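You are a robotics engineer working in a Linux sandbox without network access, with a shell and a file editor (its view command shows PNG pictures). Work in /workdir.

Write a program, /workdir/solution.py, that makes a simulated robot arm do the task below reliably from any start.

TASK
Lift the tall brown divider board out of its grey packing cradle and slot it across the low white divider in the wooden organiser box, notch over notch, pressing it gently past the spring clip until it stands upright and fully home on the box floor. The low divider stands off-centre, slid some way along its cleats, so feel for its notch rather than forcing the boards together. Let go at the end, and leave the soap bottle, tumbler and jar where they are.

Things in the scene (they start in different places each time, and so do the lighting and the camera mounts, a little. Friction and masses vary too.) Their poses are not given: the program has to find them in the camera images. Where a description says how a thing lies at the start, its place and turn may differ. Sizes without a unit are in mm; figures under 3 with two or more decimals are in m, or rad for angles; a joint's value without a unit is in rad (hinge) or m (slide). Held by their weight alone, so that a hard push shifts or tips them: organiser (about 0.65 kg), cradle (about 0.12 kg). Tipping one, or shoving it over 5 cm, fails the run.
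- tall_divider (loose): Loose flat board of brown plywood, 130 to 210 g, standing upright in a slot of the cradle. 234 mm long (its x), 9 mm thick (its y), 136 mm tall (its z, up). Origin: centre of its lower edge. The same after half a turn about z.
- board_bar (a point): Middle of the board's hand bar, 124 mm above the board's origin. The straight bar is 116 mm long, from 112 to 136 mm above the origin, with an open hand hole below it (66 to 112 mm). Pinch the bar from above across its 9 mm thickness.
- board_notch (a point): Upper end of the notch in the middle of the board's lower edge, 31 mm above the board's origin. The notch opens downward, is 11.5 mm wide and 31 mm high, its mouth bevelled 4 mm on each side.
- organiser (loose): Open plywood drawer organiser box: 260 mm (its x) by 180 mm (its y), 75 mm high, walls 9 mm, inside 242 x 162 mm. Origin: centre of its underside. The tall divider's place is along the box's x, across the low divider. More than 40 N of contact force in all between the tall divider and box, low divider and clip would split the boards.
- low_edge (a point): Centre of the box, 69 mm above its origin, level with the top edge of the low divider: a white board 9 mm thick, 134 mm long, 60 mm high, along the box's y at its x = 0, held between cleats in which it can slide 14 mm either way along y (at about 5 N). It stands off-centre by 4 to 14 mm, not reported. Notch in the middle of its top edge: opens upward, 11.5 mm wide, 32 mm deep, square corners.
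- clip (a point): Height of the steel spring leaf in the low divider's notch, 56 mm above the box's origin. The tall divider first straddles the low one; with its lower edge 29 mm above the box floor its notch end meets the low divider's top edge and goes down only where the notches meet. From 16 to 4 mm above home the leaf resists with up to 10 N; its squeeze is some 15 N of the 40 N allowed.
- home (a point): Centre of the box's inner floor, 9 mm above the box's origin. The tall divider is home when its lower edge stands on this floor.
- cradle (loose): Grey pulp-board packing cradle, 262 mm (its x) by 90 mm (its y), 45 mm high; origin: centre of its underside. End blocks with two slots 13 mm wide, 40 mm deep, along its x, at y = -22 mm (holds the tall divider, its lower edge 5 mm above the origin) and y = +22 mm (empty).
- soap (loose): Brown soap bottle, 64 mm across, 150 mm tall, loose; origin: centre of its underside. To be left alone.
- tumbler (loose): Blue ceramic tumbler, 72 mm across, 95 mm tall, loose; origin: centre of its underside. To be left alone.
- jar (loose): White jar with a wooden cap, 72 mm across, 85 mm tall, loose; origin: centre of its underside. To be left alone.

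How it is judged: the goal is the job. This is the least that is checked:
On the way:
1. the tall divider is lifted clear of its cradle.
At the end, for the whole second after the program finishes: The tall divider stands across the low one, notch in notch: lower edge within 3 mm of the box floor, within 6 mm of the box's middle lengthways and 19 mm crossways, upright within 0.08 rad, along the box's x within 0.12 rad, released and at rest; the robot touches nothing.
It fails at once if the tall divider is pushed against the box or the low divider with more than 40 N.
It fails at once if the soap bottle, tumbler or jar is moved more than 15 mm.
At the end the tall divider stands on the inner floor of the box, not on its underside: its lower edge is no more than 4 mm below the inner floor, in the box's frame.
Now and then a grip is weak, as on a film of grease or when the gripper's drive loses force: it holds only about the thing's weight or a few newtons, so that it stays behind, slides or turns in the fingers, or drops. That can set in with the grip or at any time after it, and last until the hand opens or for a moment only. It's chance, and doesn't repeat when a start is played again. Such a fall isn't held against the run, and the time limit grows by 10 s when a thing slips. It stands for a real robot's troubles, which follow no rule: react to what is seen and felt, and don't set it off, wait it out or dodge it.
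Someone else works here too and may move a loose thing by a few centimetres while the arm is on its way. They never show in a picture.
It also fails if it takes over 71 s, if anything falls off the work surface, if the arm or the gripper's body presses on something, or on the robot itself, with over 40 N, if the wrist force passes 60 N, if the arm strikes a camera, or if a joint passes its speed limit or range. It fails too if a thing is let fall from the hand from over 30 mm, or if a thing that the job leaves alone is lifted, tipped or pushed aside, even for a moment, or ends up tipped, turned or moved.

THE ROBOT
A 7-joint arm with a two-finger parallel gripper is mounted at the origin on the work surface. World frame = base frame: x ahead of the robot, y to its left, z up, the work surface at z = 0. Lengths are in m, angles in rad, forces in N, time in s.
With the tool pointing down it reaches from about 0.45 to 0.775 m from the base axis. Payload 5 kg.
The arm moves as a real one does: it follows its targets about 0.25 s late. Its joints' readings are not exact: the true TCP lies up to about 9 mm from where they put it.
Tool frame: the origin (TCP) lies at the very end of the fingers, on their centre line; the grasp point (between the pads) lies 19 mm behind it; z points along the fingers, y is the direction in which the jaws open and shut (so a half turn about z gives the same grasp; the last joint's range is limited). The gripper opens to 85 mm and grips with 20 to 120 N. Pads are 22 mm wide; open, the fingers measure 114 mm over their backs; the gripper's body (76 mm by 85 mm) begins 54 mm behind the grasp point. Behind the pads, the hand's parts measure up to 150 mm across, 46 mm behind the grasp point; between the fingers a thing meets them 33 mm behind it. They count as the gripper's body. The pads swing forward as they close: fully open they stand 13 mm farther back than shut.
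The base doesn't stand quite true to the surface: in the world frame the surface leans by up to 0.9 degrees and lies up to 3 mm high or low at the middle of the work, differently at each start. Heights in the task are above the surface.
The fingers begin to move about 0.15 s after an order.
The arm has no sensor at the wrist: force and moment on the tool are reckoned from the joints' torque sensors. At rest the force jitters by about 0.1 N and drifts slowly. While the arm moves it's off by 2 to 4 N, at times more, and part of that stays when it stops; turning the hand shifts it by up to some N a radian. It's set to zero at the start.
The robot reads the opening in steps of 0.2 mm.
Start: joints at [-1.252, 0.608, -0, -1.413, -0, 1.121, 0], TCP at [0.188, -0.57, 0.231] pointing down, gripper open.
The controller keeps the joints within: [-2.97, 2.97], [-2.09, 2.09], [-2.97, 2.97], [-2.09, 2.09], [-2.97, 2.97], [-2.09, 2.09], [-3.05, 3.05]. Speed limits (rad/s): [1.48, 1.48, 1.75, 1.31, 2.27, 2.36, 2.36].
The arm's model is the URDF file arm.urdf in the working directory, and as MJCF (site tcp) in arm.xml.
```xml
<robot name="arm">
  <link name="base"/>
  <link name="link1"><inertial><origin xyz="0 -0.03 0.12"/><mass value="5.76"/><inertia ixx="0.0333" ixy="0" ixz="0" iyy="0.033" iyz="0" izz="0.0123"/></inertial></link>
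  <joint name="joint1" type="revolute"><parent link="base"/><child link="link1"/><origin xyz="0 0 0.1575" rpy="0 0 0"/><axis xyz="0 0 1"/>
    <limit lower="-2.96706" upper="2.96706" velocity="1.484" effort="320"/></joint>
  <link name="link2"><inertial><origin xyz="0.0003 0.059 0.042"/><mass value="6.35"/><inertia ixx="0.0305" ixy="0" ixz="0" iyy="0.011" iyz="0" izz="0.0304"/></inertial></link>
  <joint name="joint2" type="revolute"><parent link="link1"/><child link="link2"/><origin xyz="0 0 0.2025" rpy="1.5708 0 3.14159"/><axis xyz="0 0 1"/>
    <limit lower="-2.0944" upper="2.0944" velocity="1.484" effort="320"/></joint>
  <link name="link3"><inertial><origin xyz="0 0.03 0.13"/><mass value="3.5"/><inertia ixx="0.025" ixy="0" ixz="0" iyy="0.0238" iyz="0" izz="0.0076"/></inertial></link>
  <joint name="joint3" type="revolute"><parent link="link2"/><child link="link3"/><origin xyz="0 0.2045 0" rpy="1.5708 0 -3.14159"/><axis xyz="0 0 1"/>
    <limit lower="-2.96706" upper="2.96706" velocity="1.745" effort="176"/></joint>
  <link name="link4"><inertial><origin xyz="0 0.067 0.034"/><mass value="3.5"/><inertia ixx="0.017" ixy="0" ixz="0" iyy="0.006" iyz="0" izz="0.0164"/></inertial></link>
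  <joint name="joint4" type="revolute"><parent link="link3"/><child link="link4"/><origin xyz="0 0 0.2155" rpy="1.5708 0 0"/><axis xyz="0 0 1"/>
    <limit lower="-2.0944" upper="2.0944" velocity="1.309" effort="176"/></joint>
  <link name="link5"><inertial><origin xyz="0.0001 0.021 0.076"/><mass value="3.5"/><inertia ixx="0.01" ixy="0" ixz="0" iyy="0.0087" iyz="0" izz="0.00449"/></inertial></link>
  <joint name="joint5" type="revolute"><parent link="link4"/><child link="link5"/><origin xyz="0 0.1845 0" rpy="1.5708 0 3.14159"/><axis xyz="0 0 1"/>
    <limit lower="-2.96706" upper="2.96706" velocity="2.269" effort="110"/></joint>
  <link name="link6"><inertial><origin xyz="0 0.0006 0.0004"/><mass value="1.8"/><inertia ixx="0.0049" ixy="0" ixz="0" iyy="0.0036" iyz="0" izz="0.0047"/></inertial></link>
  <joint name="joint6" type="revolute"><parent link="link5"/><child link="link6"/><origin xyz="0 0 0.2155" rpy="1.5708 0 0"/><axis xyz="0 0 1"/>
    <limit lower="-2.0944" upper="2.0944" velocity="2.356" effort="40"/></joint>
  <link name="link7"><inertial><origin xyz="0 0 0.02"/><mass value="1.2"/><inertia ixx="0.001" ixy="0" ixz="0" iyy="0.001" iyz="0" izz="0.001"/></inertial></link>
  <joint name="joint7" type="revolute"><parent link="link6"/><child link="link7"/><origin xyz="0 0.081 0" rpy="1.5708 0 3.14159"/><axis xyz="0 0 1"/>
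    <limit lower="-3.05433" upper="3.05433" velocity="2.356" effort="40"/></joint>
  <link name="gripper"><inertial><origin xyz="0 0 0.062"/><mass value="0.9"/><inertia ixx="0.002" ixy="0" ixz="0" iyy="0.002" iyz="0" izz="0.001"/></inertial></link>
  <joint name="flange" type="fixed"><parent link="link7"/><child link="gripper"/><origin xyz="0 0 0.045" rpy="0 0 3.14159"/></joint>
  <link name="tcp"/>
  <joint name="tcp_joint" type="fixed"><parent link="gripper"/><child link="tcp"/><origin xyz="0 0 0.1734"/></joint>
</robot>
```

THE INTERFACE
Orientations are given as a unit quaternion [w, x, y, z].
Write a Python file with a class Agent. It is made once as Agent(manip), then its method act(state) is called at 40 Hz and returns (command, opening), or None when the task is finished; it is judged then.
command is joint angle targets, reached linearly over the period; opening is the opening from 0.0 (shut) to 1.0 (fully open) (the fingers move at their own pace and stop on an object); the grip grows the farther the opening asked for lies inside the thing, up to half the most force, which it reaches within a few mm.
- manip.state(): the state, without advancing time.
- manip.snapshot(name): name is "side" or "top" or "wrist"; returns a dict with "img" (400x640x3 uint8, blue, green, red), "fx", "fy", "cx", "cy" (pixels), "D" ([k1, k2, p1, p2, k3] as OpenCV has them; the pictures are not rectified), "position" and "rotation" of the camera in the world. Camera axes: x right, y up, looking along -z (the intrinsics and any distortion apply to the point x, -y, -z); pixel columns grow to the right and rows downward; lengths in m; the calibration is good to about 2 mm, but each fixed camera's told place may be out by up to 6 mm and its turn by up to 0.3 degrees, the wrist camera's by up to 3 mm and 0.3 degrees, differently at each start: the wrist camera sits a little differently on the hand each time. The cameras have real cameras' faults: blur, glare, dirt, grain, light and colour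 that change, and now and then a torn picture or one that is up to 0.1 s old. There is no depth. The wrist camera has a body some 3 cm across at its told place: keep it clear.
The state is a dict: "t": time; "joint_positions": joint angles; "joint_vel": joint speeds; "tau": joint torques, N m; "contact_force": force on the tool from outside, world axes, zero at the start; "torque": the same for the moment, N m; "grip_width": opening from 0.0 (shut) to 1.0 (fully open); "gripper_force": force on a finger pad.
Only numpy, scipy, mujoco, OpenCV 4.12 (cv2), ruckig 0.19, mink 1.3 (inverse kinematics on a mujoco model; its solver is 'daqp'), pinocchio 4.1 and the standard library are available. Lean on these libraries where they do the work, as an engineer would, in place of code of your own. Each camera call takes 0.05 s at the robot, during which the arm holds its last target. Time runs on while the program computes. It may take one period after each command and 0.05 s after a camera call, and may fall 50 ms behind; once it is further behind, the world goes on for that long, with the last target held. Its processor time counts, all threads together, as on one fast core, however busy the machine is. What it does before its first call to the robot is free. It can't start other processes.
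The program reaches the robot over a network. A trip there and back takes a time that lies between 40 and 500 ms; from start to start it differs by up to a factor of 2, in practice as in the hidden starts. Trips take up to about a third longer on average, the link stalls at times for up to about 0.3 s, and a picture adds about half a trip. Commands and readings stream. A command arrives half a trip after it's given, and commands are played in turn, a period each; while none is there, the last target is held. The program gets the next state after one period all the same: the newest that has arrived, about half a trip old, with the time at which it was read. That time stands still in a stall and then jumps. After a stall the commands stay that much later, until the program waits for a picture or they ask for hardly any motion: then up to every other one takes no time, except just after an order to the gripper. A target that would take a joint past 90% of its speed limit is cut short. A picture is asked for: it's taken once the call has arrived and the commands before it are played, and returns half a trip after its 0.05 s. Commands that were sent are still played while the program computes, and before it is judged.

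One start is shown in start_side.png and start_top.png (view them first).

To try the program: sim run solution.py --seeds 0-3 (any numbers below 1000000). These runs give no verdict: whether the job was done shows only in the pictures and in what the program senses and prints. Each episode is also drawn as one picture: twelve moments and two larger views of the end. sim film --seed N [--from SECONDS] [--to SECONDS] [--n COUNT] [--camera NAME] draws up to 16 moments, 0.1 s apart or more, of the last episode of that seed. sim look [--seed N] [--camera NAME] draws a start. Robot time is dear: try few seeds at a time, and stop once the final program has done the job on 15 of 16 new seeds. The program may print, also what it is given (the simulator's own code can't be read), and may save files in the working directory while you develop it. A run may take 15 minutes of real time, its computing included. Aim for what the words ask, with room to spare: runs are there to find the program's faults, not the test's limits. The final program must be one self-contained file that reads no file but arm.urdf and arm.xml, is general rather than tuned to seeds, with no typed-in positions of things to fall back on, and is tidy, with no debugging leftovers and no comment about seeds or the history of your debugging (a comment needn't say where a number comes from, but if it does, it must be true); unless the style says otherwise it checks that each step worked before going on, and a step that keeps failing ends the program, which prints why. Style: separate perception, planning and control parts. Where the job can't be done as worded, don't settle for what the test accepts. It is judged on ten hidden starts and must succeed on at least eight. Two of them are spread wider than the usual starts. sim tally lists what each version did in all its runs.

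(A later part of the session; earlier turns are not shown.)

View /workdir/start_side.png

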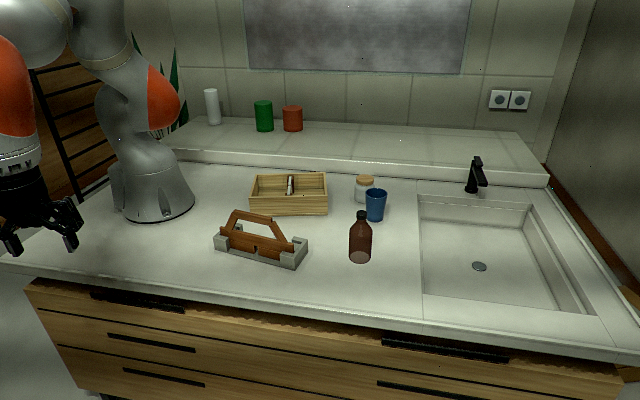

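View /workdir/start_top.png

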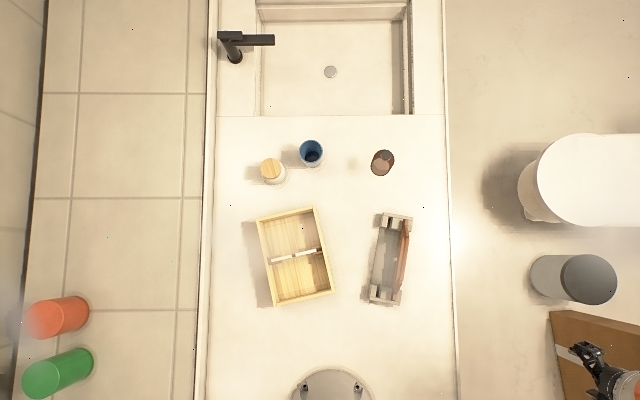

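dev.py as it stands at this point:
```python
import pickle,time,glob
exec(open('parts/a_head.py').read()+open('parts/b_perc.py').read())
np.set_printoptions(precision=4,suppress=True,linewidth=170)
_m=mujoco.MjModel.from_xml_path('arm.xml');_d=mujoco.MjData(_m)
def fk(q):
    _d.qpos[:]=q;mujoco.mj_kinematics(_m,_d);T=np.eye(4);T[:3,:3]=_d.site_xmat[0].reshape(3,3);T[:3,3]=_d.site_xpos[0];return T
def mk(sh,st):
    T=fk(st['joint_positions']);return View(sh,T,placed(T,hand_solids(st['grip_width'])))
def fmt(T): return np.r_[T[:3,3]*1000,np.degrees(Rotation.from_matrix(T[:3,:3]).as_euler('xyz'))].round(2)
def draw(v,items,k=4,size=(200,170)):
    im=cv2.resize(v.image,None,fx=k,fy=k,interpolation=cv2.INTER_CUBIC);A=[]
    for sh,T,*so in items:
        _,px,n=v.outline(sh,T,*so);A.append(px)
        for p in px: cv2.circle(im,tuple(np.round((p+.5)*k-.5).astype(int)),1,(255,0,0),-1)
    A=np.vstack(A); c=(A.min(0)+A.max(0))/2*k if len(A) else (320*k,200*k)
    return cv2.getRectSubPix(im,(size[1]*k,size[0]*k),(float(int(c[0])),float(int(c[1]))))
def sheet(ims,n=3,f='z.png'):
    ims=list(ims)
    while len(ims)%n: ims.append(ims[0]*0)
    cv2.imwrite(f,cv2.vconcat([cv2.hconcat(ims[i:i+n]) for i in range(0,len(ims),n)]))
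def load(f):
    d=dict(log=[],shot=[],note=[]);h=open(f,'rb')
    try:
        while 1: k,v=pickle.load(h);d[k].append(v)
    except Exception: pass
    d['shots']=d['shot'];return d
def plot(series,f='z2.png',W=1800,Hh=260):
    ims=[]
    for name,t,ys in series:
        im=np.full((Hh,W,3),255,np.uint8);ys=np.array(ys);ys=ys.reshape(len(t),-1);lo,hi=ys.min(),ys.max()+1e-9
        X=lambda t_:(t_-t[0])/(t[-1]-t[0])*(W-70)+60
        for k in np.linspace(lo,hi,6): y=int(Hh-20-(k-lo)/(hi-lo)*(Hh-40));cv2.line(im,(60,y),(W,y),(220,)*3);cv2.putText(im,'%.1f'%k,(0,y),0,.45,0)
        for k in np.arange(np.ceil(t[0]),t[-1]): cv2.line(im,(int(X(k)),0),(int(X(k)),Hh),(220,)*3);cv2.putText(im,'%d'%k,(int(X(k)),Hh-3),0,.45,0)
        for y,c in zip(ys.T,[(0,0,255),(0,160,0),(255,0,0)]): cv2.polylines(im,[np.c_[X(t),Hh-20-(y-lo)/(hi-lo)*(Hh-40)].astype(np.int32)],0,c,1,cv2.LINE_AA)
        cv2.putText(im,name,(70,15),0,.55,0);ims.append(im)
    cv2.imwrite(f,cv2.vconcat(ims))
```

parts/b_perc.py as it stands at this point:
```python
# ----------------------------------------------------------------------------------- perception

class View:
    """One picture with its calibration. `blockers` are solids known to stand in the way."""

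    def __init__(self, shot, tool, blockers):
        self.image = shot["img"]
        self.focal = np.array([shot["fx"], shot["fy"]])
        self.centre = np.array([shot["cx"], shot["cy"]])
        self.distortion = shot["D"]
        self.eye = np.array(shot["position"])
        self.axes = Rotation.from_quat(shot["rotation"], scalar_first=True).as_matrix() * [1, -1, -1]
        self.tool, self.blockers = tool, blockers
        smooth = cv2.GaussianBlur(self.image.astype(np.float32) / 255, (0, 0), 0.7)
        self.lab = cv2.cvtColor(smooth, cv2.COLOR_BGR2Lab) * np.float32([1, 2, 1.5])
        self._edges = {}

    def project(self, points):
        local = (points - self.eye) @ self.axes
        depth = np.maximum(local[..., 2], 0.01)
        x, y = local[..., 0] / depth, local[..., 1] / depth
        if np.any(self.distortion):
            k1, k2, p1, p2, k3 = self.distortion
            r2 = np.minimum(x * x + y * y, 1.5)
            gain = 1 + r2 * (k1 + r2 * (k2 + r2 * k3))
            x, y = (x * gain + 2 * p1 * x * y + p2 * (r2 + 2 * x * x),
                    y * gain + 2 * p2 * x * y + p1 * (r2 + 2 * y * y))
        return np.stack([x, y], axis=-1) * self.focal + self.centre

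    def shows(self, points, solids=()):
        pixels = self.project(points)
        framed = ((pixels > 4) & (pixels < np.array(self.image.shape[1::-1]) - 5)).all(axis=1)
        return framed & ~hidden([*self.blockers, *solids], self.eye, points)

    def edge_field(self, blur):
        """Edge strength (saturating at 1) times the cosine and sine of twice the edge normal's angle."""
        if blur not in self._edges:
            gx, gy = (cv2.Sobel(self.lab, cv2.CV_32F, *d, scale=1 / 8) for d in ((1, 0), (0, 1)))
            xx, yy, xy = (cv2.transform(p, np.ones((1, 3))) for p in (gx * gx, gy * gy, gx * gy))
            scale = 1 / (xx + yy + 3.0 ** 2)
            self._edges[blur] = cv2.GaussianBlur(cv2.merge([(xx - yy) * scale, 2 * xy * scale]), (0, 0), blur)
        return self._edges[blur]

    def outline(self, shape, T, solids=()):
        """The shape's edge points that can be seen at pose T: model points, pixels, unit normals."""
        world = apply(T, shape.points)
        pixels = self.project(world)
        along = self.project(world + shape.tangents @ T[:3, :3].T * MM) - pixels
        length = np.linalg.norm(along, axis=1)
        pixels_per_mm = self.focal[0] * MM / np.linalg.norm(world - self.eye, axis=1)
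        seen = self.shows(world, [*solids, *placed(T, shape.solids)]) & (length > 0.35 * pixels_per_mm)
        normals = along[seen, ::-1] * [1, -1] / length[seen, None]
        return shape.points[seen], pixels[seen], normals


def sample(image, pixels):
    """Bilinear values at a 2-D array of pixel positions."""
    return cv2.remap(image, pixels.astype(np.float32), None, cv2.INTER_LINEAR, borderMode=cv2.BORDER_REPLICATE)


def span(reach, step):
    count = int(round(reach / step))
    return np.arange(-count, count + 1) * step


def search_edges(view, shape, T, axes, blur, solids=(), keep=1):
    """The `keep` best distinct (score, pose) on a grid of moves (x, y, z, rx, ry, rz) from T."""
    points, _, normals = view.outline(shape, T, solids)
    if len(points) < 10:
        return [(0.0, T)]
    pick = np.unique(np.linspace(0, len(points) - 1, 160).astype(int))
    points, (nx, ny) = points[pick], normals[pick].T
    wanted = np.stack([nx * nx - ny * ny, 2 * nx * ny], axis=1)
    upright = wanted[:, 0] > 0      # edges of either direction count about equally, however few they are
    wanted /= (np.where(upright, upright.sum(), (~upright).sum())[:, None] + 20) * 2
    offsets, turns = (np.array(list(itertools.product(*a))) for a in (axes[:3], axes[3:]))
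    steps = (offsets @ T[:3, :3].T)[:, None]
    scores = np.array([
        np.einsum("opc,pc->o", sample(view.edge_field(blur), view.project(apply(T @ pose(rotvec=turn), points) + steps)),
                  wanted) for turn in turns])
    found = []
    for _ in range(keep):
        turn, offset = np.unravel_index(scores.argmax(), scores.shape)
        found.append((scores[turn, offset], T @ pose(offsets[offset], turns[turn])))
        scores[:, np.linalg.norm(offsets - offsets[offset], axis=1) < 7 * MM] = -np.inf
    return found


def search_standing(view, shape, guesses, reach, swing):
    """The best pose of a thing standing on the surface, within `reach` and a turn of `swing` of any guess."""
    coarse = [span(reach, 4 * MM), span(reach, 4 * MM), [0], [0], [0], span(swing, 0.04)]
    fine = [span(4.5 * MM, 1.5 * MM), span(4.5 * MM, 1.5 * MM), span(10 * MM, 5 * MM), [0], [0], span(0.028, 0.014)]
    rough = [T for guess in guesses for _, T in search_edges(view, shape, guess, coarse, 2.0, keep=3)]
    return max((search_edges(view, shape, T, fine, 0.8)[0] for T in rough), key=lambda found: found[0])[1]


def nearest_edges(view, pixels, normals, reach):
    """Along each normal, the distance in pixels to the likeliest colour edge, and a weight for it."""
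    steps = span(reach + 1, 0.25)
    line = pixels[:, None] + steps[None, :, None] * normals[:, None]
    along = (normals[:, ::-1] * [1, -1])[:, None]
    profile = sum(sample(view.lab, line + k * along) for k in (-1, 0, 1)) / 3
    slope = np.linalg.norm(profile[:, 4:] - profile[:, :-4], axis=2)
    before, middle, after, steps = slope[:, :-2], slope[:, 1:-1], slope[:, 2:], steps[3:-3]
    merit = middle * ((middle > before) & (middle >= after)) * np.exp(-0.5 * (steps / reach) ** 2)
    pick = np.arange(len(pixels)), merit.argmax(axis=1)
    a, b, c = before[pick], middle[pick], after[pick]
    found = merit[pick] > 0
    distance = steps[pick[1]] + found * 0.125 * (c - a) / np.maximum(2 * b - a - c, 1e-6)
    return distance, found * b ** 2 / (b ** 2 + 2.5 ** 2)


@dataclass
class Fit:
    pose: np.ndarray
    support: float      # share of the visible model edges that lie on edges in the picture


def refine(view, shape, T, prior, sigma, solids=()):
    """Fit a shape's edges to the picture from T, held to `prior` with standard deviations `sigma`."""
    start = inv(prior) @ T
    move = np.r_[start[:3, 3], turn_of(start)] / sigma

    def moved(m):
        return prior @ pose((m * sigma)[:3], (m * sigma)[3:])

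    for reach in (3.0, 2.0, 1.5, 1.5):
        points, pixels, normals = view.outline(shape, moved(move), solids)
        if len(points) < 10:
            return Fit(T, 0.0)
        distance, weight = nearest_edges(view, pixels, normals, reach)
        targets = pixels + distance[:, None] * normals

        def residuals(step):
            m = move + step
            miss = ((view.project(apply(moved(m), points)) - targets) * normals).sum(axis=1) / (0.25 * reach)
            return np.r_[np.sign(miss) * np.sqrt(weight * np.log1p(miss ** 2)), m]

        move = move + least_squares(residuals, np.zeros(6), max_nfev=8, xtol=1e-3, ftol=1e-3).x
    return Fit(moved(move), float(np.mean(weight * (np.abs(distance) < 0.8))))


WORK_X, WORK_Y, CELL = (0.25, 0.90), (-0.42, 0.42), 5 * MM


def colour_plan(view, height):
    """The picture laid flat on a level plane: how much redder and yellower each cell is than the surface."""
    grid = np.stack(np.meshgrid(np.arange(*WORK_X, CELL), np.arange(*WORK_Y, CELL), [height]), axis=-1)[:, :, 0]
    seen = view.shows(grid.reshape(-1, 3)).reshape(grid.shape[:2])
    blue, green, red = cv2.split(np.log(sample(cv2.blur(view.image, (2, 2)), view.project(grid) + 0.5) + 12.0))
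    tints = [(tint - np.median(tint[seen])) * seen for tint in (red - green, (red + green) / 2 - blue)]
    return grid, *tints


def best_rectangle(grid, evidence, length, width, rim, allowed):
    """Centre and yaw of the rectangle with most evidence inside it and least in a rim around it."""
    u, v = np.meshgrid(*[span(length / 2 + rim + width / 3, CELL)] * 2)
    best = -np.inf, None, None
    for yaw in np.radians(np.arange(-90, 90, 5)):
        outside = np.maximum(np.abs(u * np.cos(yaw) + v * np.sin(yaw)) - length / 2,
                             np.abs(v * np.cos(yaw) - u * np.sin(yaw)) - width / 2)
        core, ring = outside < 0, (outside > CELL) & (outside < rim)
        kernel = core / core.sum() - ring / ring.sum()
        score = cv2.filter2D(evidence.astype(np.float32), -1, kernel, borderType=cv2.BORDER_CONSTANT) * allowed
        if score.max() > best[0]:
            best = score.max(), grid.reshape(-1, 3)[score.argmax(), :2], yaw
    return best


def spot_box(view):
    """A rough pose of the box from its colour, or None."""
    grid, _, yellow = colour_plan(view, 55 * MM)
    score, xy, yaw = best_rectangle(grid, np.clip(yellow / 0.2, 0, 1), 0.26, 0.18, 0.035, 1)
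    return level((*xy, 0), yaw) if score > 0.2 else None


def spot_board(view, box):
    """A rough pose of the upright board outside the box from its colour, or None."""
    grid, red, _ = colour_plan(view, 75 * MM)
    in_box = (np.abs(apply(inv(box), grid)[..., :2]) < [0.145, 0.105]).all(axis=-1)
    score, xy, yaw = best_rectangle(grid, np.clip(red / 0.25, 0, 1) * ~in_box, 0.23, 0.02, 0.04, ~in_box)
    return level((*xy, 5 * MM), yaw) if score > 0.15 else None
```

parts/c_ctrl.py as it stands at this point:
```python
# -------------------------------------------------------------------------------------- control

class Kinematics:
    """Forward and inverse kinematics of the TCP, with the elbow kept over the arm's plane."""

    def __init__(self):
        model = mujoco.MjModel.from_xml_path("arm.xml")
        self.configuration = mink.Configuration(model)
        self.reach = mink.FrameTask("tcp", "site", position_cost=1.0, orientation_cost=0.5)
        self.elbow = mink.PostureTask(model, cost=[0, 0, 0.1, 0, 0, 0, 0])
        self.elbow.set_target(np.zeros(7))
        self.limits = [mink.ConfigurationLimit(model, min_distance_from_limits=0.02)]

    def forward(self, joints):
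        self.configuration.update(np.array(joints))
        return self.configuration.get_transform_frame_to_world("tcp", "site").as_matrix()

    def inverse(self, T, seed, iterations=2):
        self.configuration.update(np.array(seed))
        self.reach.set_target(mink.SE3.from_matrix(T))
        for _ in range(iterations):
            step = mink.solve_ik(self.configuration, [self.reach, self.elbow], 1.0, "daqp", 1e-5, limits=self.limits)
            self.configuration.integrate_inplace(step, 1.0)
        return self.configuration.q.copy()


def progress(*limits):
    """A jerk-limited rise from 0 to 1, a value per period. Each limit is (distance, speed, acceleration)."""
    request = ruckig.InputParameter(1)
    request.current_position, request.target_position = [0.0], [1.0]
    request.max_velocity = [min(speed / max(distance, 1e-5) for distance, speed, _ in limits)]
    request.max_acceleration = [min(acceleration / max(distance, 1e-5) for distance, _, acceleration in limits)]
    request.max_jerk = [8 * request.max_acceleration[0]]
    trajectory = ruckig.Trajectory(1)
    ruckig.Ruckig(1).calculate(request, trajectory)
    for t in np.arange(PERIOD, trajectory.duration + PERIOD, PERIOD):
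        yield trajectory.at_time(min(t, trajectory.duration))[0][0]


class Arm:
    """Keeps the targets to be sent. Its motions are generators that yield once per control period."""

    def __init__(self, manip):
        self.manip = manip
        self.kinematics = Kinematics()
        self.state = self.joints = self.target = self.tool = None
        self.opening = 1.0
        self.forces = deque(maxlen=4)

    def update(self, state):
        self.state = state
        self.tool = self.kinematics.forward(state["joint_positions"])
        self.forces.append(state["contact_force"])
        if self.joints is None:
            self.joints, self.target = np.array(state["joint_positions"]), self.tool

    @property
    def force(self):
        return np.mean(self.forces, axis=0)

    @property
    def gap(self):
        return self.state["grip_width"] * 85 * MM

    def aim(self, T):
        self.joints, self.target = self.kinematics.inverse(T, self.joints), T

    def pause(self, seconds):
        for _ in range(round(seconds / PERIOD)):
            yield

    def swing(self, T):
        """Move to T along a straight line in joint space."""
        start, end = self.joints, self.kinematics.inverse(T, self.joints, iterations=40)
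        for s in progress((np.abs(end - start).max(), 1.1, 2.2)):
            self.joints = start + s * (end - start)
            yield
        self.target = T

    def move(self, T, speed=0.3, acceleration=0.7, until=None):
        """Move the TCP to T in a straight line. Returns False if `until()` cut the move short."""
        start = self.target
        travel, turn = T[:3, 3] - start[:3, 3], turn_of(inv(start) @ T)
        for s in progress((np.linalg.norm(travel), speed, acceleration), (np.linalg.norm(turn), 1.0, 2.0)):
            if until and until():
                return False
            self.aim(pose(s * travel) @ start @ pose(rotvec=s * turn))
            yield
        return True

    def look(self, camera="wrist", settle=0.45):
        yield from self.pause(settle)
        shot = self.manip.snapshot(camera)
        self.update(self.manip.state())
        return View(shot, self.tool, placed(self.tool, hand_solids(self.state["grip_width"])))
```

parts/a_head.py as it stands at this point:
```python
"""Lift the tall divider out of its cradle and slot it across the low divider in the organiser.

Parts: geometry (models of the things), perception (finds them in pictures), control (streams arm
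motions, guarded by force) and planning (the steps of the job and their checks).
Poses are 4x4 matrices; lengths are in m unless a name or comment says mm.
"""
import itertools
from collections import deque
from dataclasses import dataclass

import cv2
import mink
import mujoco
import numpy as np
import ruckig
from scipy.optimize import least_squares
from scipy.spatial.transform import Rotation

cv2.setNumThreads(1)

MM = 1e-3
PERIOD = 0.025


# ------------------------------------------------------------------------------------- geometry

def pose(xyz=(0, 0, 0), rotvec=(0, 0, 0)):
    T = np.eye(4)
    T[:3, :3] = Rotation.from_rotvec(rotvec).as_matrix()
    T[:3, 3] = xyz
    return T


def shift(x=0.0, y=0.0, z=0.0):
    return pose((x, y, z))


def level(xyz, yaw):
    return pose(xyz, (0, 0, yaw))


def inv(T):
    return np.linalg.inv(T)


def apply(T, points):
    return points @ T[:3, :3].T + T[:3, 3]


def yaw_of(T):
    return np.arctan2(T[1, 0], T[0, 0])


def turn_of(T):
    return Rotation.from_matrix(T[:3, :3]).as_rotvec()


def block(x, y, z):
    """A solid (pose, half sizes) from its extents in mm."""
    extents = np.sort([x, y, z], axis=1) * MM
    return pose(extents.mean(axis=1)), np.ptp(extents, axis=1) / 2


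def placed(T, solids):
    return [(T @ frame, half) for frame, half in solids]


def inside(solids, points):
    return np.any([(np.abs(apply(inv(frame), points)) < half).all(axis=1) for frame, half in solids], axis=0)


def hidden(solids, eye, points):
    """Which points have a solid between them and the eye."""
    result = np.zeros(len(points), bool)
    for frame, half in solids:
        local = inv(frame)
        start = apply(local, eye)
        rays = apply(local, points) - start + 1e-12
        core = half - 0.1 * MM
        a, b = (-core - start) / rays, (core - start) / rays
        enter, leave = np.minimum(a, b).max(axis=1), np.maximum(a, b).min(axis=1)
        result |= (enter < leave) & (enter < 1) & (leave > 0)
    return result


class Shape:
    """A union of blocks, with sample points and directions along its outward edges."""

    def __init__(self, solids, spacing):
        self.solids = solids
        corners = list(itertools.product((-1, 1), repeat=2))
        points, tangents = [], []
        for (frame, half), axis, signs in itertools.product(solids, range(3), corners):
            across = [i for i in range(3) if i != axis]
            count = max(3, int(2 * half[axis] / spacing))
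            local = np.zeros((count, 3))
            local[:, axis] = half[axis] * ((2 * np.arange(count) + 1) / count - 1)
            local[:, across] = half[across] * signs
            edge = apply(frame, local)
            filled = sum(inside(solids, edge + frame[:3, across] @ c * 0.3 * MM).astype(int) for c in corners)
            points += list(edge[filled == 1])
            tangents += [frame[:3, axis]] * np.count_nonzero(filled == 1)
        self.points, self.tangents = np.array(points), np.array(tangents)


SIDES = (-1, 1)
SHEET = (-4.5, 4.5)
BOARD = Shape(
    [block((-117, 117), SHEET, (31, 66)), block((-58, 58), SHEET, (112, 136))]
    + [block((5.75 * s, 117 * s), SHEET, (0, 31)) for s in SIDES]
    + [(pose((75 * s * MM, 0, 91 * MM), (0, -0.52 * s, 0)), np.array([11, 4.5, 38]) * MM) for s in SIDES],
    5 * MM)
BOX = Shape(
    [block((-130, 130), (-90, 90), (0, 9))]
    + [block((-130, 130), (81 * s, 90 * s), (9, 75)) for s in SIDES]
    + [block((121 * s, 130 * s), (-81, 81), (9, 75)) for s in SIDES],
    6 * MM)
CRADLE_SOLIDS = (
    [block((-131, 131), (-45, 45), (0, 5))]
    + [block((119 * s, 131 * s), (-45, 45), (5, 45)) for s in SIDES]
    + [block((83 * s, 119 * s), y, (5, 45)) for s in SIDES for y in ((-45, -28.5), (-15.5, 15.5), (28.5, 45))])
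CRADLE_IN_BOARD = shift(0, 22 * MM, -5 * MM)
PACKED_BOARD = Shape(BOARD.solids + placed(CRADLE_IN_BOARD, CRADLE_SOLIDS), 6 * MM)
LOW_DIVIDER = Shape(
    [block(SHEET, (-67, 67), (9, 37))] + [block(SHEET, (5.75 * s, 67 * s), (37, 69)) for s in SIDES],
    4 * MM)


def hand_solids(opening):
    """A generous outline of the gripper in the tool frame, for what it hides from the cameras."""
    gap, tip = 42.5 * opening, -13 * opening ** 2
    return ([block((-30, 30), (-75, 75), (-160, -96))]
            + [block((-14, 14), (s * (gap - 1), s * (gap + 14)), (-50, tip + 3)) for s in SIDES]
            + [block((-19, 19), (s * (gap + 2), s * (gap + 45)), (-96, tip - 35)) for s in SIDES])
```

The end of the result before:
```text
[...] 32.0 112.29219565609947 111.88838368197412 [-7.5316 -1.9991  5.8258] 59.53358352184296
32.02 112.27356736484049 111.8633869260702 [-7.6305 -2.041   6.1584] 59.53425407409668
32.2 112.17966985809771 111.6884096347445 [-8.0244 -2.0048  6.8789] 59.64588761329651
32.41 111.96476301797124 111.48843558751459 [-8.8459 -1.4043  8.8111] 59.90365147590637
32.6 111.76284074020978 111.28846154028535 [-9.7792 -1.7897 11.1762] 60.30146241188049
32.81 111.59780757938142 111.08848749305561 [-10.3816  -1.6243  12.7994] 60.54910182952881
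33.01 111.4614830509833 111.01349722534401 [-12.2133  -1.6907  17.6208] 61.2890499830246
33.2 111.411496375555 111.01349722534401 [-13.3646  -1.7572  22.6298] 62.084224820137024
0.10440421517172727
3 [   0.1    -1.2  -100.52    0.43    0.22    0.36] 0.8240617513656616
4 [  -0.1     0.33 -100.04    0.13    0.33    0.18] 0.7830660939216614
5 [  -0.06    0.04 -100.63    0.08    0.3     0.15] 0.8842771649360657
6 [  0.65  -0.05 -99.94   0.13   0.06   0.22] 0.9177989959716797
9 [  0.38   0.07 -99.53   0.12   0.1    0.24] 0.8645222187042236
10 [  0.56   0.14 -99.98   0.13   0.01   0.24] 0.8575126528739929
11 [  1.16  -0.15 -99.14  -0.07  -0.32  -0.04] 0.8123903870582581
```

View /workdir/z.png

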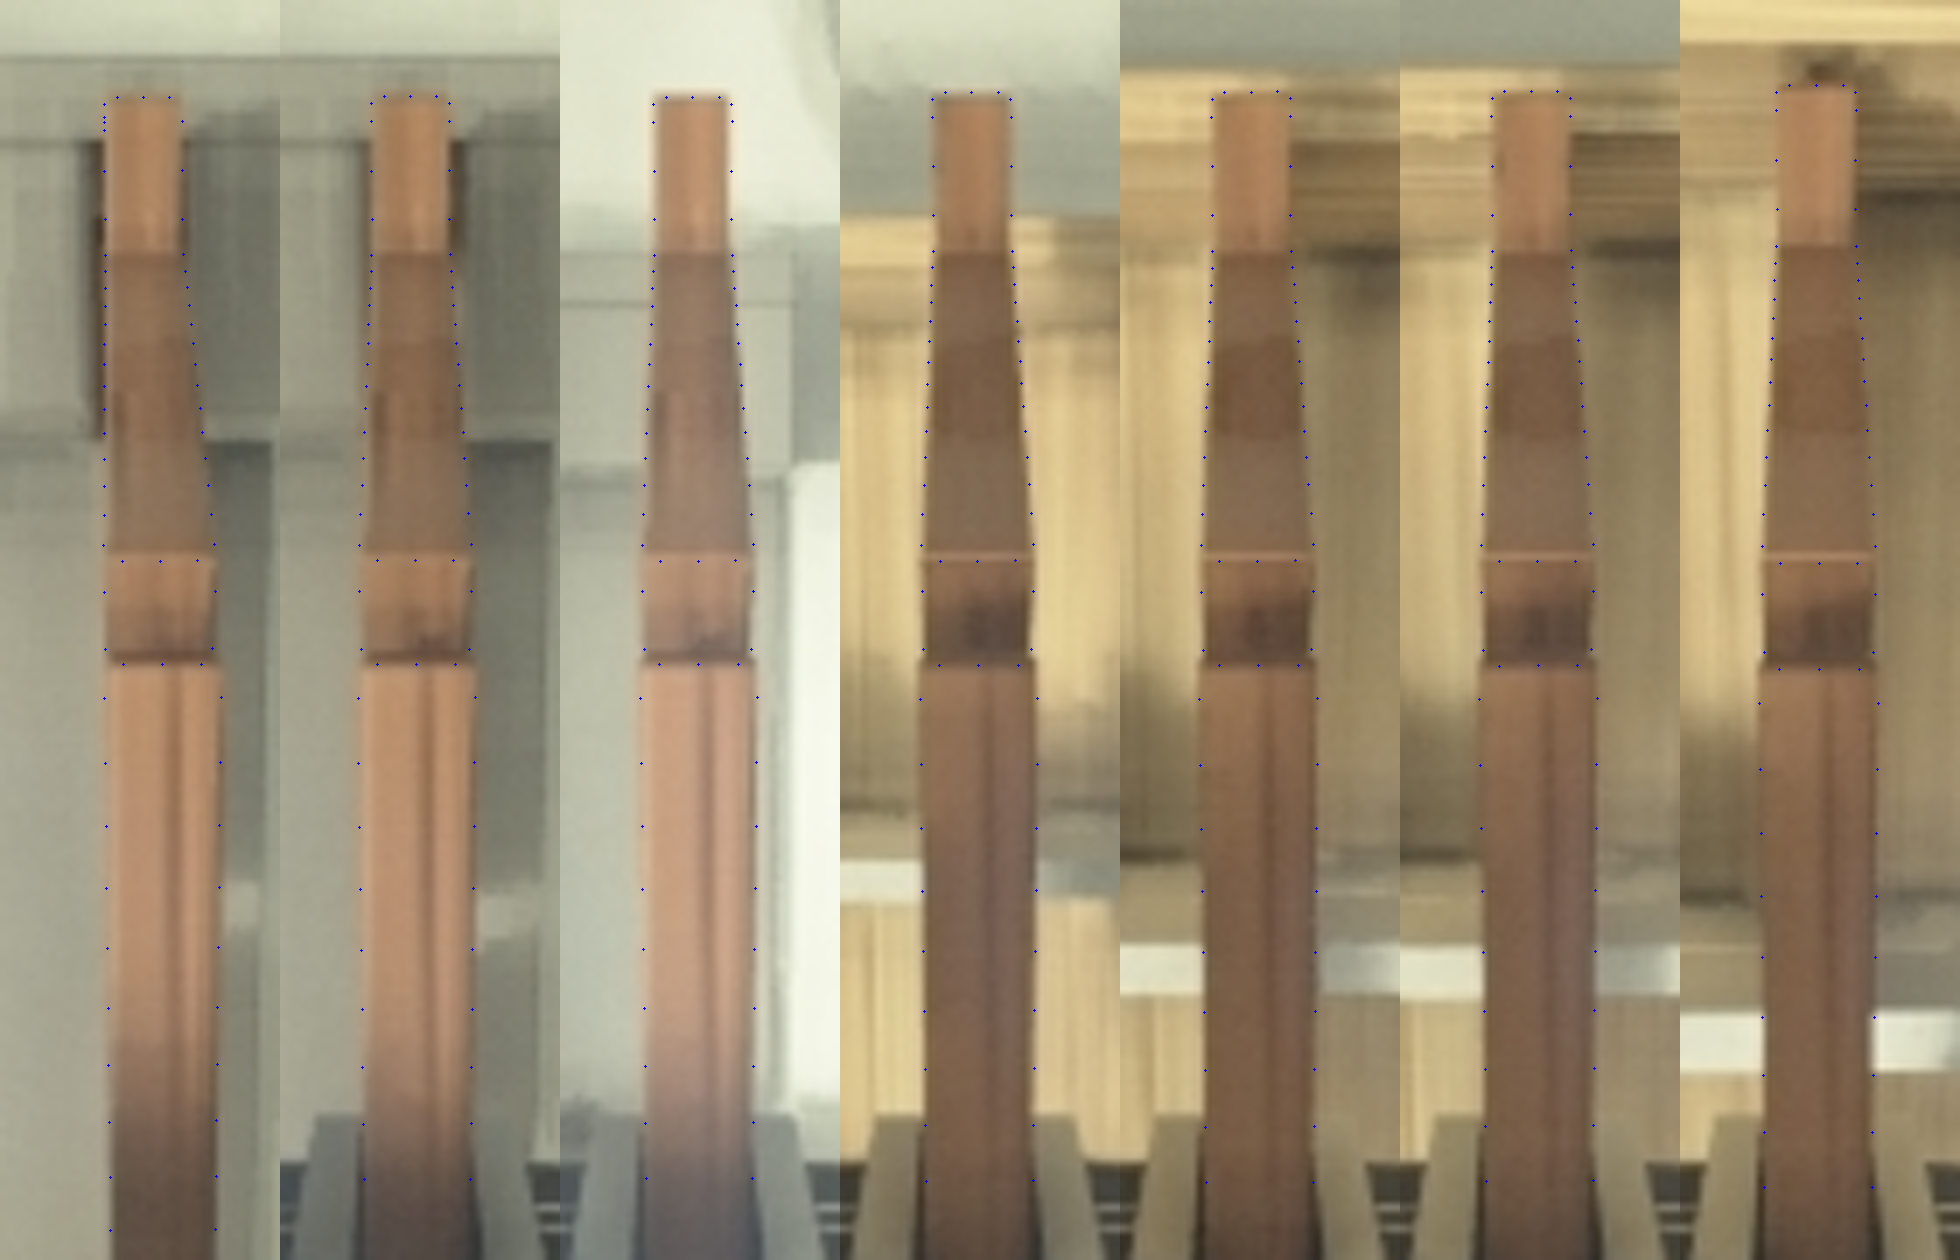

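```bash
cd /workdir; sed -i 's/pose((75 \* s \* MM, 0, 91/pose((75.7 * s * MM, 0, 91/' parts/a_head.py
cat >> parts/b_perc.py <<'E'
STANDING_SIGMA = np.array([10 * MM, 10 * MM, 10 * MM, 0.008, 0.008, 0.05])
HALF_TURN = level((0, 0, 0), np.pi)


def find_box(view, guess, solids=(), reach=52 * MM):
    """Poses of the box and of the low divider (the box's frame slid to under the notch), or None."""
    T = search_standing(view, BOX, [guess], reach, 5 * reach, solids)
    box = refine(view, BOX, T, T, STANDING_SIGMA, solids)
    solids = [*solids, *placed(box.pose, BOX.solids)]
    slides = [[0], span(16 * MM, 0.5 * MM), [0], [0], [0], [0]]
    T = search_edges(view, LOW_DIVIDER, box.pose, slides, 0.6, solids)[0][1]
    low = refine(view, LOW_DIVIDER, T, T, np.array([0.5 * MM, 2 * MM, 0.2 * MM, 1e-3, 1e-3, 1e-3]), solids)
    trace("box", box.pose, box.support, inv(box.pose) @ low.pose, low.support)
    return (box.pose, low.pose) if box.support > 0.5 and low.support > 0.35 else None


def find_packed_board(view, guess):
    """The board's pose in its cradle, or None."""
    T = search_standing(view, PACKED_BOARD, [guess, guess @ HALF_TURN], 52 * MM, 0.26)
    packed = refine(view, PACKED_BOARD, T, T, STANDING_SIGMA)
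    board = refine(view, BOARD, packed.pose, packed.pose, np.array([2 * MM, 2 * MM, 1 * MM, 0.02, 0.003, 0.02]),
                   placed(packed.pose @ CRADLE_IN_BOARD, CRADLE_SOLIDS))
    trace("packed", packed.pose, packed.support, board.pose, board.support)
    return board.pose if packed.support > 0.4 and board.support > 0.45 else None


def find_held_board(view, expected):
    """The board's pose in the tool frame, or None. It can slide and turn only in the plane of the pads."""
    prior = view.tool @ expected
    T = search_edges(view, BOARD, prior, [span(3 * MM, MM), span(4 * MM, 0.5 * MM), [0], [0], [0], [0]], 0.6)[0][1]
    fit = refine(view, BOARD, T, prior, np.array([3 * MM, 3 * MM, 3 * MM, 0.004, 0.01, 0.005]))
    trace("held", HAND_DOWN @ inv(view.tool) @ fit.pose, fit.support)
    return inv(view.tool) @ fit.pose if fit.support > 0.5 else None


E
python - <<'E'
b=open('parts/b_perc.py').read()
b=b.replace("def search_standing(view, shape, guesses, reach, swing):","def search_standing(view, shape, guesses, reach, swing, solids=()):").replace("coarse, 2.0, keep=3)","coarse, 2.0, solids, keep=3)").replace("fine, 0.8)[0]","fine, 0.8, solids)[0]")
open('parts/b_perc.py','w').write(b)
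c=open('parts/c_ctrl.py').read()
c=c.replace('''    def look(self''','''    def press(self, T, lead, stop):
        """Creep to T with the target never more than `lead` ahead of the measured TCP.

        That bounds the force of an unexpected contact whatever the network does. If `stop()` holds on the
        way, the target falls back to where the TCP is and False is returned.
        """
        start = self.target
        travel = T[:3, 3] - start[:3, 3]
        length = np.linalg.norm(travel)
        direction, asked = travel / max(length, 1e-9), 0.0
        for _ in range(round((2 + 1.5 * length / lead) / PERIOD)):
            reached = (self.tool[:3, 3] - start[:3, 3]) @ direction
            if stop():
                self.aim(pose(reached * direction) @ start)
                return False
            if asked >= length:
                return True
            asked = min(asked + lead * PERIOD / FOLLOW_TIME, max(asked, reached + lead), length)
            self.aim(pose(asked * direction) @ start)
            yield
        return False

    def grip(self, gap):
        """Order an opening and wait until the fingers have stopped."""
        self.opening = gap / FULL_GAP
        yield from self.pause(0.3)
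        start, recent = self.gap, deque(maxlen=5)
        for _ in range(round(2.0 / PERIOD)):
            recent.append(self.gap)
            there = abs(self.gap - gap) < 2 * MM or (gap < start and self.state["gripper_force"] > 10)
            if there and len(recent) == 5 and np.ptp(recent) < 0.5 * MM:
                return
            yield

    def look(self''').replace('* 85 * MM','* FULL_GAP').replace('''class Kinematics:''','''FULL_GAP = 85 * MM
FOLLOW_TIME = 0.3       # roughly how long a target takes to show in the readings


class Kinematics:''').replace("maxlen=4","maxlen=3").replace("settle=0.45","settle=0.5")
open('parts/c_ctrl.py','w').write(c)
E
cat > parts/d_plan.py <<'E'
# ------------------------------------------------------------------------------------- planning

HAND_DOWN = pose(rotvec=(np.pi, 0, 0))
PINCH = shift(z=100 * MM) @ HAND_DOWN       # the tool in the board's frame, the whole bar between the pads

# Heights of the board's lower edge above the surface.
CARRY = 170 * MM        # above the soap bottle, the tallest thing
HOVER = 86 * MM         # just above the box's rim
RIM = 75 * MM
MOUTH = 38 * MM         # the notches meet
HOME = 9 * MM


class Setback(Exception):
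    """A step didn't work."""


class GiveUp(Exception):
    """The job can't go on."""


def outward(T):
    """The half turn of a symmetric thing whose x points away from the robot."""
    return T if T[:2, 0] @ T[:2, 3] > 0 else T @ HALF_TURN


def tilted_like(surface, T):
    """T's place and heading with the surface's lean."""
    result = surface @ level((0, 0, 0), yaw_of(inv(surface) @ T))
    result[:3, 3] = T[:3, 3]
    return result


class Job:
    def __init__(self, arm):
        self.arm = arm
        self.box = self.low = self.board = self.held = self.surface = None

    def run(self):
        try:
            yield from self.survey()
            yield from self.inspect_box()
            for _ in range(4):
                try:
                    yield from self.pick()
                    yield from self.carry()
                    yield from self.straddle()
                    yield from self.feel_for_notch()
                    yield from self.press_home()
                    yield from self.let_go()
                    print("Done: the tall divider stands home in the box.")
                    return
                except Setback as setback:
                    print(f"{self.arm.state['t']:.1f} s: {setback}")
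                    yield from self.recover()
            raise GiveUp("too many setbacks")
        except GiveUp as reason:
            print(f"Stopped: {reason}.")

    def recover(self):
        arm = self.arm
        for c in ("wrist", "side", "top"):
            yield from arm.look(c)
        yield from arm.grip(FULL_GAP)
        yield from arm.move(shift(z=0.25 - arm.target[2, 3]) @ arm.target)
        for c in ("wrist", "side", "top"):
            yield from arm.look(c)

    def see(self, find, what, tries=3):
        for _ in range(tries):
            found = find((yield from self.arm.look()))
            if found is not None:
                return found
        raise GiveUp(f"can't see {what}")

    def survey(self):
        view = yield from self.arm.look("top", 0)
        self.box = spot_box(view)
        self.board = spot_board(view, self.box)
        trace("spot", self.box, self.board)

    def inspect_box(self):
        yield from self.arm.swing(outward(self.box) @ shift(-15 * MM, 0, 230 * MM) @ HAND_DOWN)
        self.box, self.low = yield from self.see(lambda view: find_box(view, outward(self.box)), "the box")
        self.surface = self.box

    def pick(self):
        arm = self.arm
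        yield from arm.move(outward(self.board) @ shift(z=110 * MM) @ PINCH)
        for _ in range(4):
            board = yield from self.see(lambda view: find_packed_board(view, self.board), "the board")
            self.board = tilted_like(self.surface, outward(board))
            goal = self.board @ PINCH
            miss = np.abs((inv(goal) @ arm.target)[:3, 3])
            if (miss < np.array([3, 2, 4]) * MM).all():
                break
            if miss[2] > 30 * MM:
                yield from arm.move(goal @ shift(z=-miss[2]))
            yield from arm.move(goal, speed=0.15)
        else:
            raise Setback("the board keeps moving")
        yield from arm.grip(0)
        if abs(arm.gap - 8.5 * MM) > 2 * MM:
            raise Setback("the fingers missed the bar")
        x, _, z = (inv(arm.target) @ self.board)[:3, 3]
        self.held = shift(x, 0, z) @ HAND_DOWN
        yield from arm.move(shift(z=20 * MM) @ arm.target, speed=0.1)
        view = yield from arm.look()
        self.check_hold(view)

    def lost(self):
        return self.arm.gap < 5 * MM

    def check_hold(self, view):
        if self.lost():
            raise Setback("the board is gone from the fingers")
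        seen = find_held_board(view, self.held)
        if seen is None:
            raise Setback("the board has slipped")
        change = inv(self.held) @ seen
        turn = turn_of(change)
        if np.hypot(change[0, 3], change[2, 3]) > 4 * MM or abs(turn[1]) > 0.025:
            raise Setback("the board has slipped")
        self.held = self.held @ pose((0, change[1, 3], 0), (turn[0], 0, turn[2]))

    def tool_for(self, height, aside=0.0):
        return tilted_like(self.surface, self.low) @ shift(0, aside, height) @ inv(self.held)

    def height(self):
        return (inv(self.low) @ self.arm.target @ self.held)[2, 3]

    def carry(self):
        arm = self.arm
        for goal in (self.board @ shift(z=CARRY) @ inv(self.held), self.tool_for(CARRY), self.tool_for(HOVER)):
            if not (yield from arm.move(goal, until=self.lost)):
                raise Setback("the board fell from the fingers")

    def align(self, height, reach):
        arm = self.arm

        def find(view):
            self.check_hold(view)
            return find_box(view, self.box, placed(view.tool @ self.held, BOARD.solids), reach)

        for _ in range(4):
            self.box, self.low = yield from self.see(find, "the box")
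            goal = self.tool_for(height)
            miss = np.linalg.norm((goal - arm.target)[:2, 3])
            yield from arm.move(goal, speed=0.1)
            if miss < 3 * MM:
                return
        raise Setback("the box keeps moving")

    def lower(self, height, lead, limit, zero):
        arm = self.arm
        goal = arm.target @ self.held @ shift(z=height - self.height()) @ inv(self.held)
        done = yield from arm.press(goal, lead, lambda: arm.force[2] - zero > limit or self.lost())
        trace("lower", arm.state["t"], height * 1e3, done, self.height() * 1e3, arm.force[2] - zero)
        if self.lost():
            raise Setback("the board fell from the fingers")
        return done

    def straddle(self):
        arm = self.arm
        yield from self.align(HOVER - 5 * MM, 52 * MM)
        zero = arm.force[2]
        if not ((yield from self.lower(RIM - 9 * MM, 2.5 * MM, 9, zero))
                and (yield from self.lower(MOUTH + 5 * MM, 6 * MM, 9, zero))):
            raise Setback("the board catches on the box")

    def feel_for_notch(self):
        arm = self.arm
        yield from self.align(MOUTH + 3 * MM, 12 * MM)
        for aside in np.array([0, 1.5, -1.5, 3, -3, 4.5, -4.5]) * MM:
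            yield from arm.move(self.tool_for(MOUTH + 3 * MM, aside), speed=0.02)
            self.zero = arm.force[2]
            if (yield from self.lower(MOUTH - 3 * MM, 0.7 * MM, 6, self.zero)):
                return
            yield from arm.move(shift(z=3 * MM) @ arm.target, speed=0.02)
            yield from arm.pause(0.4)
        raise Setback("can't feel the notch")

    def press_home(self):
        if not (yield from self.lower(HOME + 3 * MM, 1.0 * MM, 15, self.zero)):
            raise Setback("the board jams")
        if (yield from self.lower(HOME - 4 * MM, 0.45 * MM, 12, self.zero)):
            raise Setback("no floor felt")
        self.check_hold((yield from self.arm.look(settle=0.1)))

    def let_go(self):
        arm = self.arm
        yield from arm.grip(60 * MM)
        yield from arm.move(arm.target @ shift(z=-90 * MM))
        view = yield from arm.look()
        box, low = find_box(view, self.box, placed(self.low @ shift(z=HOME), BOARD.solids), 12 * MM)
        T = low @ shift(z=HOME)
        fit = refine(view, BOARD, T, T, np.array([3 * MM, 3 * MM, 5 * MM, 0.05, 0.01, 0.03]), placed(box, BOX.solids))
        trace("end", inv(box) @ fit.pose, fit.support)
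        yield from arm.look("side", 0)


class Agent:
    def __init__(self, manip):
        self.arm = Arm(manip)
        self.steps = Job(self.arm).run()

    def act(self, state):
        self.arm.update(state)
        for _ in self.steps:
            return self.arm.joints, self.arm.opening
        return None
E
cat > parts/z_rec.py <<'E'


import pickle, os, time
np.set_printoptions(precision=2, suppress=True, linewidth=200)
def _f(x):
    if isinstance(x, np.ndarray) and x.shape == (4, 4):
        return '[' + ' '.join('%.1f' % v for v in np.r_[x[:3, 3] * 1000, np.degrees(Rotation.from_matrix(x[:3, :3]).as_euler('xyz'))]) + ']'
    return '%.2f' % x if isinstance(x, (float, np.floating)) else str(x)
_A = Agent
_now = [0.]
_rec = []
def trace(*a):
    s = '%.1f ' % _now[0] + ' '.join(map(_f, a))
    _rec[0].f.write(pickle.dumps(('note', s)))
class Rec:
    def __init__(s, m):
        s.m = m; n = 'data/r%d_%d.pkl' % (time.time() % 1e6, int.from_bytes(os.urandom(2))); print('LOG', n); s.f = open(n, 'wb', buffering=0)
    def state(s): return s.m.state()
    def snapshot(s, c):
        d = s.m.snapshot(c); st = s.m.state(); _now[0] = st['t']; s.f.write(pickle.dumps(('shot', (c, '', d, st)))); return d
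class Agent(_A):
    def __init__(s, m): s.r = Rec(m); _rec[:] = [s.r]; super().__init__(s.r)
    def act(s, st):
        _now[0] = st['t']; r = super().act(st)
        if r is not None: s.r.f.write(pickle.dumps(('log', (st, r[0], r[1]))))
        return r
E
cat > go.sh <<'E'
#!/bin/bash
# usage: go.sh SEEDS  -- runs the logging build and files each log under its seed
cd /workdir; cat parts/a_head.py parts/b_perc.py parts/c_ctrl.py parts/d_plan.py parts/z_rec.py > probe.py
sim run probe.py --seeds $1 > /tmp/out.txt 2>&1
python - "$2" <<'P'
import re,os,sys,pickle
seed=None
for l in open('/tmp/out.txt'):
    m=re.match(r'seed (\d+):',l)
    if m: seed=m[1]
    m=re.search(r'LOG (\S+)',l)
    if m:
        n='data/s%s.pkl'%seed
        if os.path.exists(n): os.rename(n,n[:-4]+'_%d.pkl'%os.path.getmtime(n))
        os.rename(m[1],n)
        if sys.argv[1]:
            h=open(n,'rb')
            try:
                while 1:
                    k,v=pickle.load(h)
                    if k=='note': print('      ',v)
            except Exception: pass
    elif 'printed:' not in l: print(l.rstrip().replace("(forces smoothed over 0.04 s; joint_speed as a share of its limit)",""))
P
E
chmod +x go.sh; sed -i 's/^np.set_printoptions/trace=lambda *a:print(*[fmt(x) if np.shape(x)==(4,4) else x for x in a]);HAND_DOWN=pose(rotvec=(np.pi,0,0))\nnp.set_printoptions/' dev.py; ./go.sh 1-4 v
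```

```text
seed 1: ran (8.21 s, 1.15 s of it while the program computed)
  peaks : {'wrist_N': 2.61, 'joint_speed': 0.73}
       0.1 spot [500.0 -55.0 0.0 0.0 0.0 25.0] [395.0 195.0 5.0 0.0 0.0 -5.0]
       2.6 box [490.6 -65.7 -1.2 0.5 1.1 22.7] 0.80 [-0.1 12.1 0.0 -0.0 0.0 -0.0] 0.78
       4.9 packed [393.9 183.8 6.9 -0.3 0.5 -5.2] 0.50 [393.6 183.5 7.6 -1.0 0.5 -5.7] 0.43
       5.8 packed [393.8 183.9 6.7 -0.3 0.5 -5.2] 0.50 [393.4 184.1 7.5 -0.3 0.6 -5.4] 0.42
       6.6 packed [393.8 183.9 6.8 -0.3 0.5 -5.2] 0.50 [393.5 183.9 7.3 -0.5 0.5 -5.6] 0.40
    Stopped: can't see the board.
seed 2: ran (27.19 s, 1.82 s of it while the program computed)
  peaks : {'wrist_N': 4.01, 'joint_speed': 0.74}; upsets: ['organiser was moved 19 mm at 13.9 s']
       0.2 spot [450.0 160.0 0.0 0.0 0.0 -20.0] [535.0 -85.0 5.0 0.0 0.0 -25.0]
       3.3 box [439.4 151.3 -2.9 0.2 0.3 -21.7] 0.67 [-0.2 10.8 0.0 -0.0 0.0 -0.0] 0.76
       5.6 packed [527.8 -91.7 2.9 -0.1 0.2 -23.6] 0.43 [528.7 -92.1 2.4 -0.1 0.3 -23.5] 0.57
       8.1 packed [527.3 -91.4 3.4 0.3 1.0 -23.6] 0.47 [527.5 -91.3 2.7 0.3 0.9 -23.6] 0.61
       10.4 held [0.2 0.6 -103.2 -0.0 -0.2 -0.1] 0.66
       14.4 held [0.9 0.3 -102.9 -0.2 -0.5 -0.3] 0.72
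       14.4 box [456.0 142.3 -2.4 0.4 0.5 -21.7] 0.65 [-0.2 10.6 0.1 -0.0 0.0 -0.0] 0.69
       15.8 held [0.4 0.4 -104.1 -0.1 -0.3 -0.3] 0.78
       23.7 packed [527.6 -91.5 2.8 -0.1 0.1 -23.7] 0.37 [526.8 -92.0 1.8 -0.5 0.1 -23.8] 0.27
       24.6 packed [527.7 -91.6 2.9 -0.2 0.1 -23.7] 0.37 [527.3 -91.2 2.0 -0.1 0.0 -23.6] 0.29
       25.6 packed [527.7 -91.6 3.0 -0.2 0.1 -23.7] 0.37 [527.3 -90.9 2.0 0.1 0.0 -23.7] 0.30
    15.8 s: the board has slipped
    Stopped: can't see the board.
seed 3: ran (35.6 s, 1.21 s of it while the program computed)
  peaks : {'wrist_N': 14.31, 'joint_speed': 0.72}; upsets: ['organiser was moved 25 mm at 1.5 s']
       0.1 spot [535.0 -195.0 0.0 0.0 0.0 5.0] [540.0 55.0 5.0 0.0 0.0 -15.0]
       2.5 box [514.7 -169.6 -6.1 0.2 -0.3 3.6] 0.78 [-0.2 9.9 0.0 0.0 0.0 0.0] 0.73
       4.6 packed [542.3 53.5 2.1 0.2 -0.6 -18.1] 0.63 [542.1 53.0 2.0 -0.1 -0.7 -18.1] 0.79
       7.2 packed [541.8 53.0 2.7 0.3 -0.0 -18.0] 0.53 [540.8 53.3 1.3 0.3 -0.1 -18.0] 0.79
       9.4 held [-0.6 1.0 -102.6 -0.1 -0.4 -0.1] 0.75
       13.3 held [-1.1 1.5 -102.2 0.1 0.4 -0.1] 0.76
       13.3 box [514.9 -170.5 -6.2 -0.4 -0.4 3.5] 0.83 [-0.3 9.5 0.1 0.0 -0.0 0.1] 0.74
       16.1 lower 16.12 66.00 True 66.00 0.21
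       17.5 lower 17.49 43.00 True 43.00 1.16
       18.1 held [-0.7 1.8 -103.1 0.2 0.2 -0.3] 0.77
       18.1 box [514.5 -170.6 -5.9 -0.3 -0.2 3.4] 0.70 [-0.1 9.8 0.1 0.0 -0.0 0.1] 0.64
       21.3 lower 21.30 35.00 True 35.00 0.15
       29.1 lower 29.13 12.00 True 12.00 2.00
       31.6 lower 31.57 5.00 False 9.96 12.04
       31.8 held [-0.4 1.3 -103.1 0.0 -0.5 -0.2] 0.74
       34.1 box [514.7 -170.1 -6.2 -0.1 -0.4 3.6] 0.83 [-0.6 9.8 0.1 0.0 0.0 0.0] 0.71
       34.1 end [-0.0 8.4 10.2 -0.0 0.3 -0.0] 0.73
    Done: the tall divider stands home in the box.
seed 4: ran (46.63 s, 1.81 s of it while the program computed)
  peaks : {'wrist_N': 4.46, 'joint_speed': 0.73}
       0.1 spot [580.0 155.0 0.0 0.0 0.0 -20.0] [520.0 -80.0 5.0 0.0 0.0 -15.0]
       3.0 box [575.1 149.3 -2.8 -0.2 0.6 -22.0] 0.84 [-0.2 11.7 0.0 -0.0 0.0 -0.0] 0.75
       5.2 packed [524.5 -84.9 5.4 -0.4 0.6 -17.1] 0.68 [524.4 -85.4 3.9 -0.6 0.6 -17.0] 0.88
       7.5 packed [524.1 -85.0 5.0 -0.3 0.9 -17.2] 0.61 [524.0 -85.2 4.6 -0.4 0.8 -17.2] 0.75
       9.8 held [0.9 0.9 -100.3 -0.0 -0.3 0.2] 0.76
       13.7 held [-0.0 0.9 -100.0 0.0 0.1 0.2] 0.85
       13.7 box [575.3 149.1 -2.5 -0.2 0.7 -22.0] 0.84 [-0.2 11.7 0.0 -0.0 0.0 -0.0] 0.71
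       16.2 lower 16.20 66.00 True 66.00 -0.68
       17.5 lower 17.46 43.00 True 43.00 -0.93
       18.1 held [0.1 1.0 -100.5 0.0 -0.0 0.2] 0.80
       18.1 box [575.4 148.9 -2.3 -0.3 0.7 -22.0] 0.86 [-0.2 11.7 0.0 0.0 0.0 0.0] 0.68
       21.2 lower 21.18 35.00 True 35.00 0.37
       28.5 lower 28.53 12.00 True 12.00 6.35
       35.4 lower 35.38 5.00 True 5.00 3.87
       43.3 packed [522.4 -84.0 9.2 -0.3 0.4 -17.2] 0.47 [522.3 -84.9 10.4 -0.6 0.4 -17.4] 0.28
       44.2 packed [523.2 -84.3 5.4 -0.2 0.5 -17.2] 0.48 [523.5 -83.8 5.3 0.2 0.5 -17.5] 0.28
       45.1 packed [523.1 -84.2 5.6 -0.1 0.6 -17.2] 0.47 [523.5 -83.7 5.5 0.3 0.6 -17.5] 0.29
    35.4 s: no floor felt
    Stopped: can't see the board.
seed 1 drawn, picture: /workdir/pics/film_8_1.png
seed 2 drawn, picture: /workdir/pics/film_8_2.png
seed 3 drawn, picture: /workdir/pics/film_8_3.png
seed 4 drawn, picture: /workdir/pics/film_8_4.png
4 run
```

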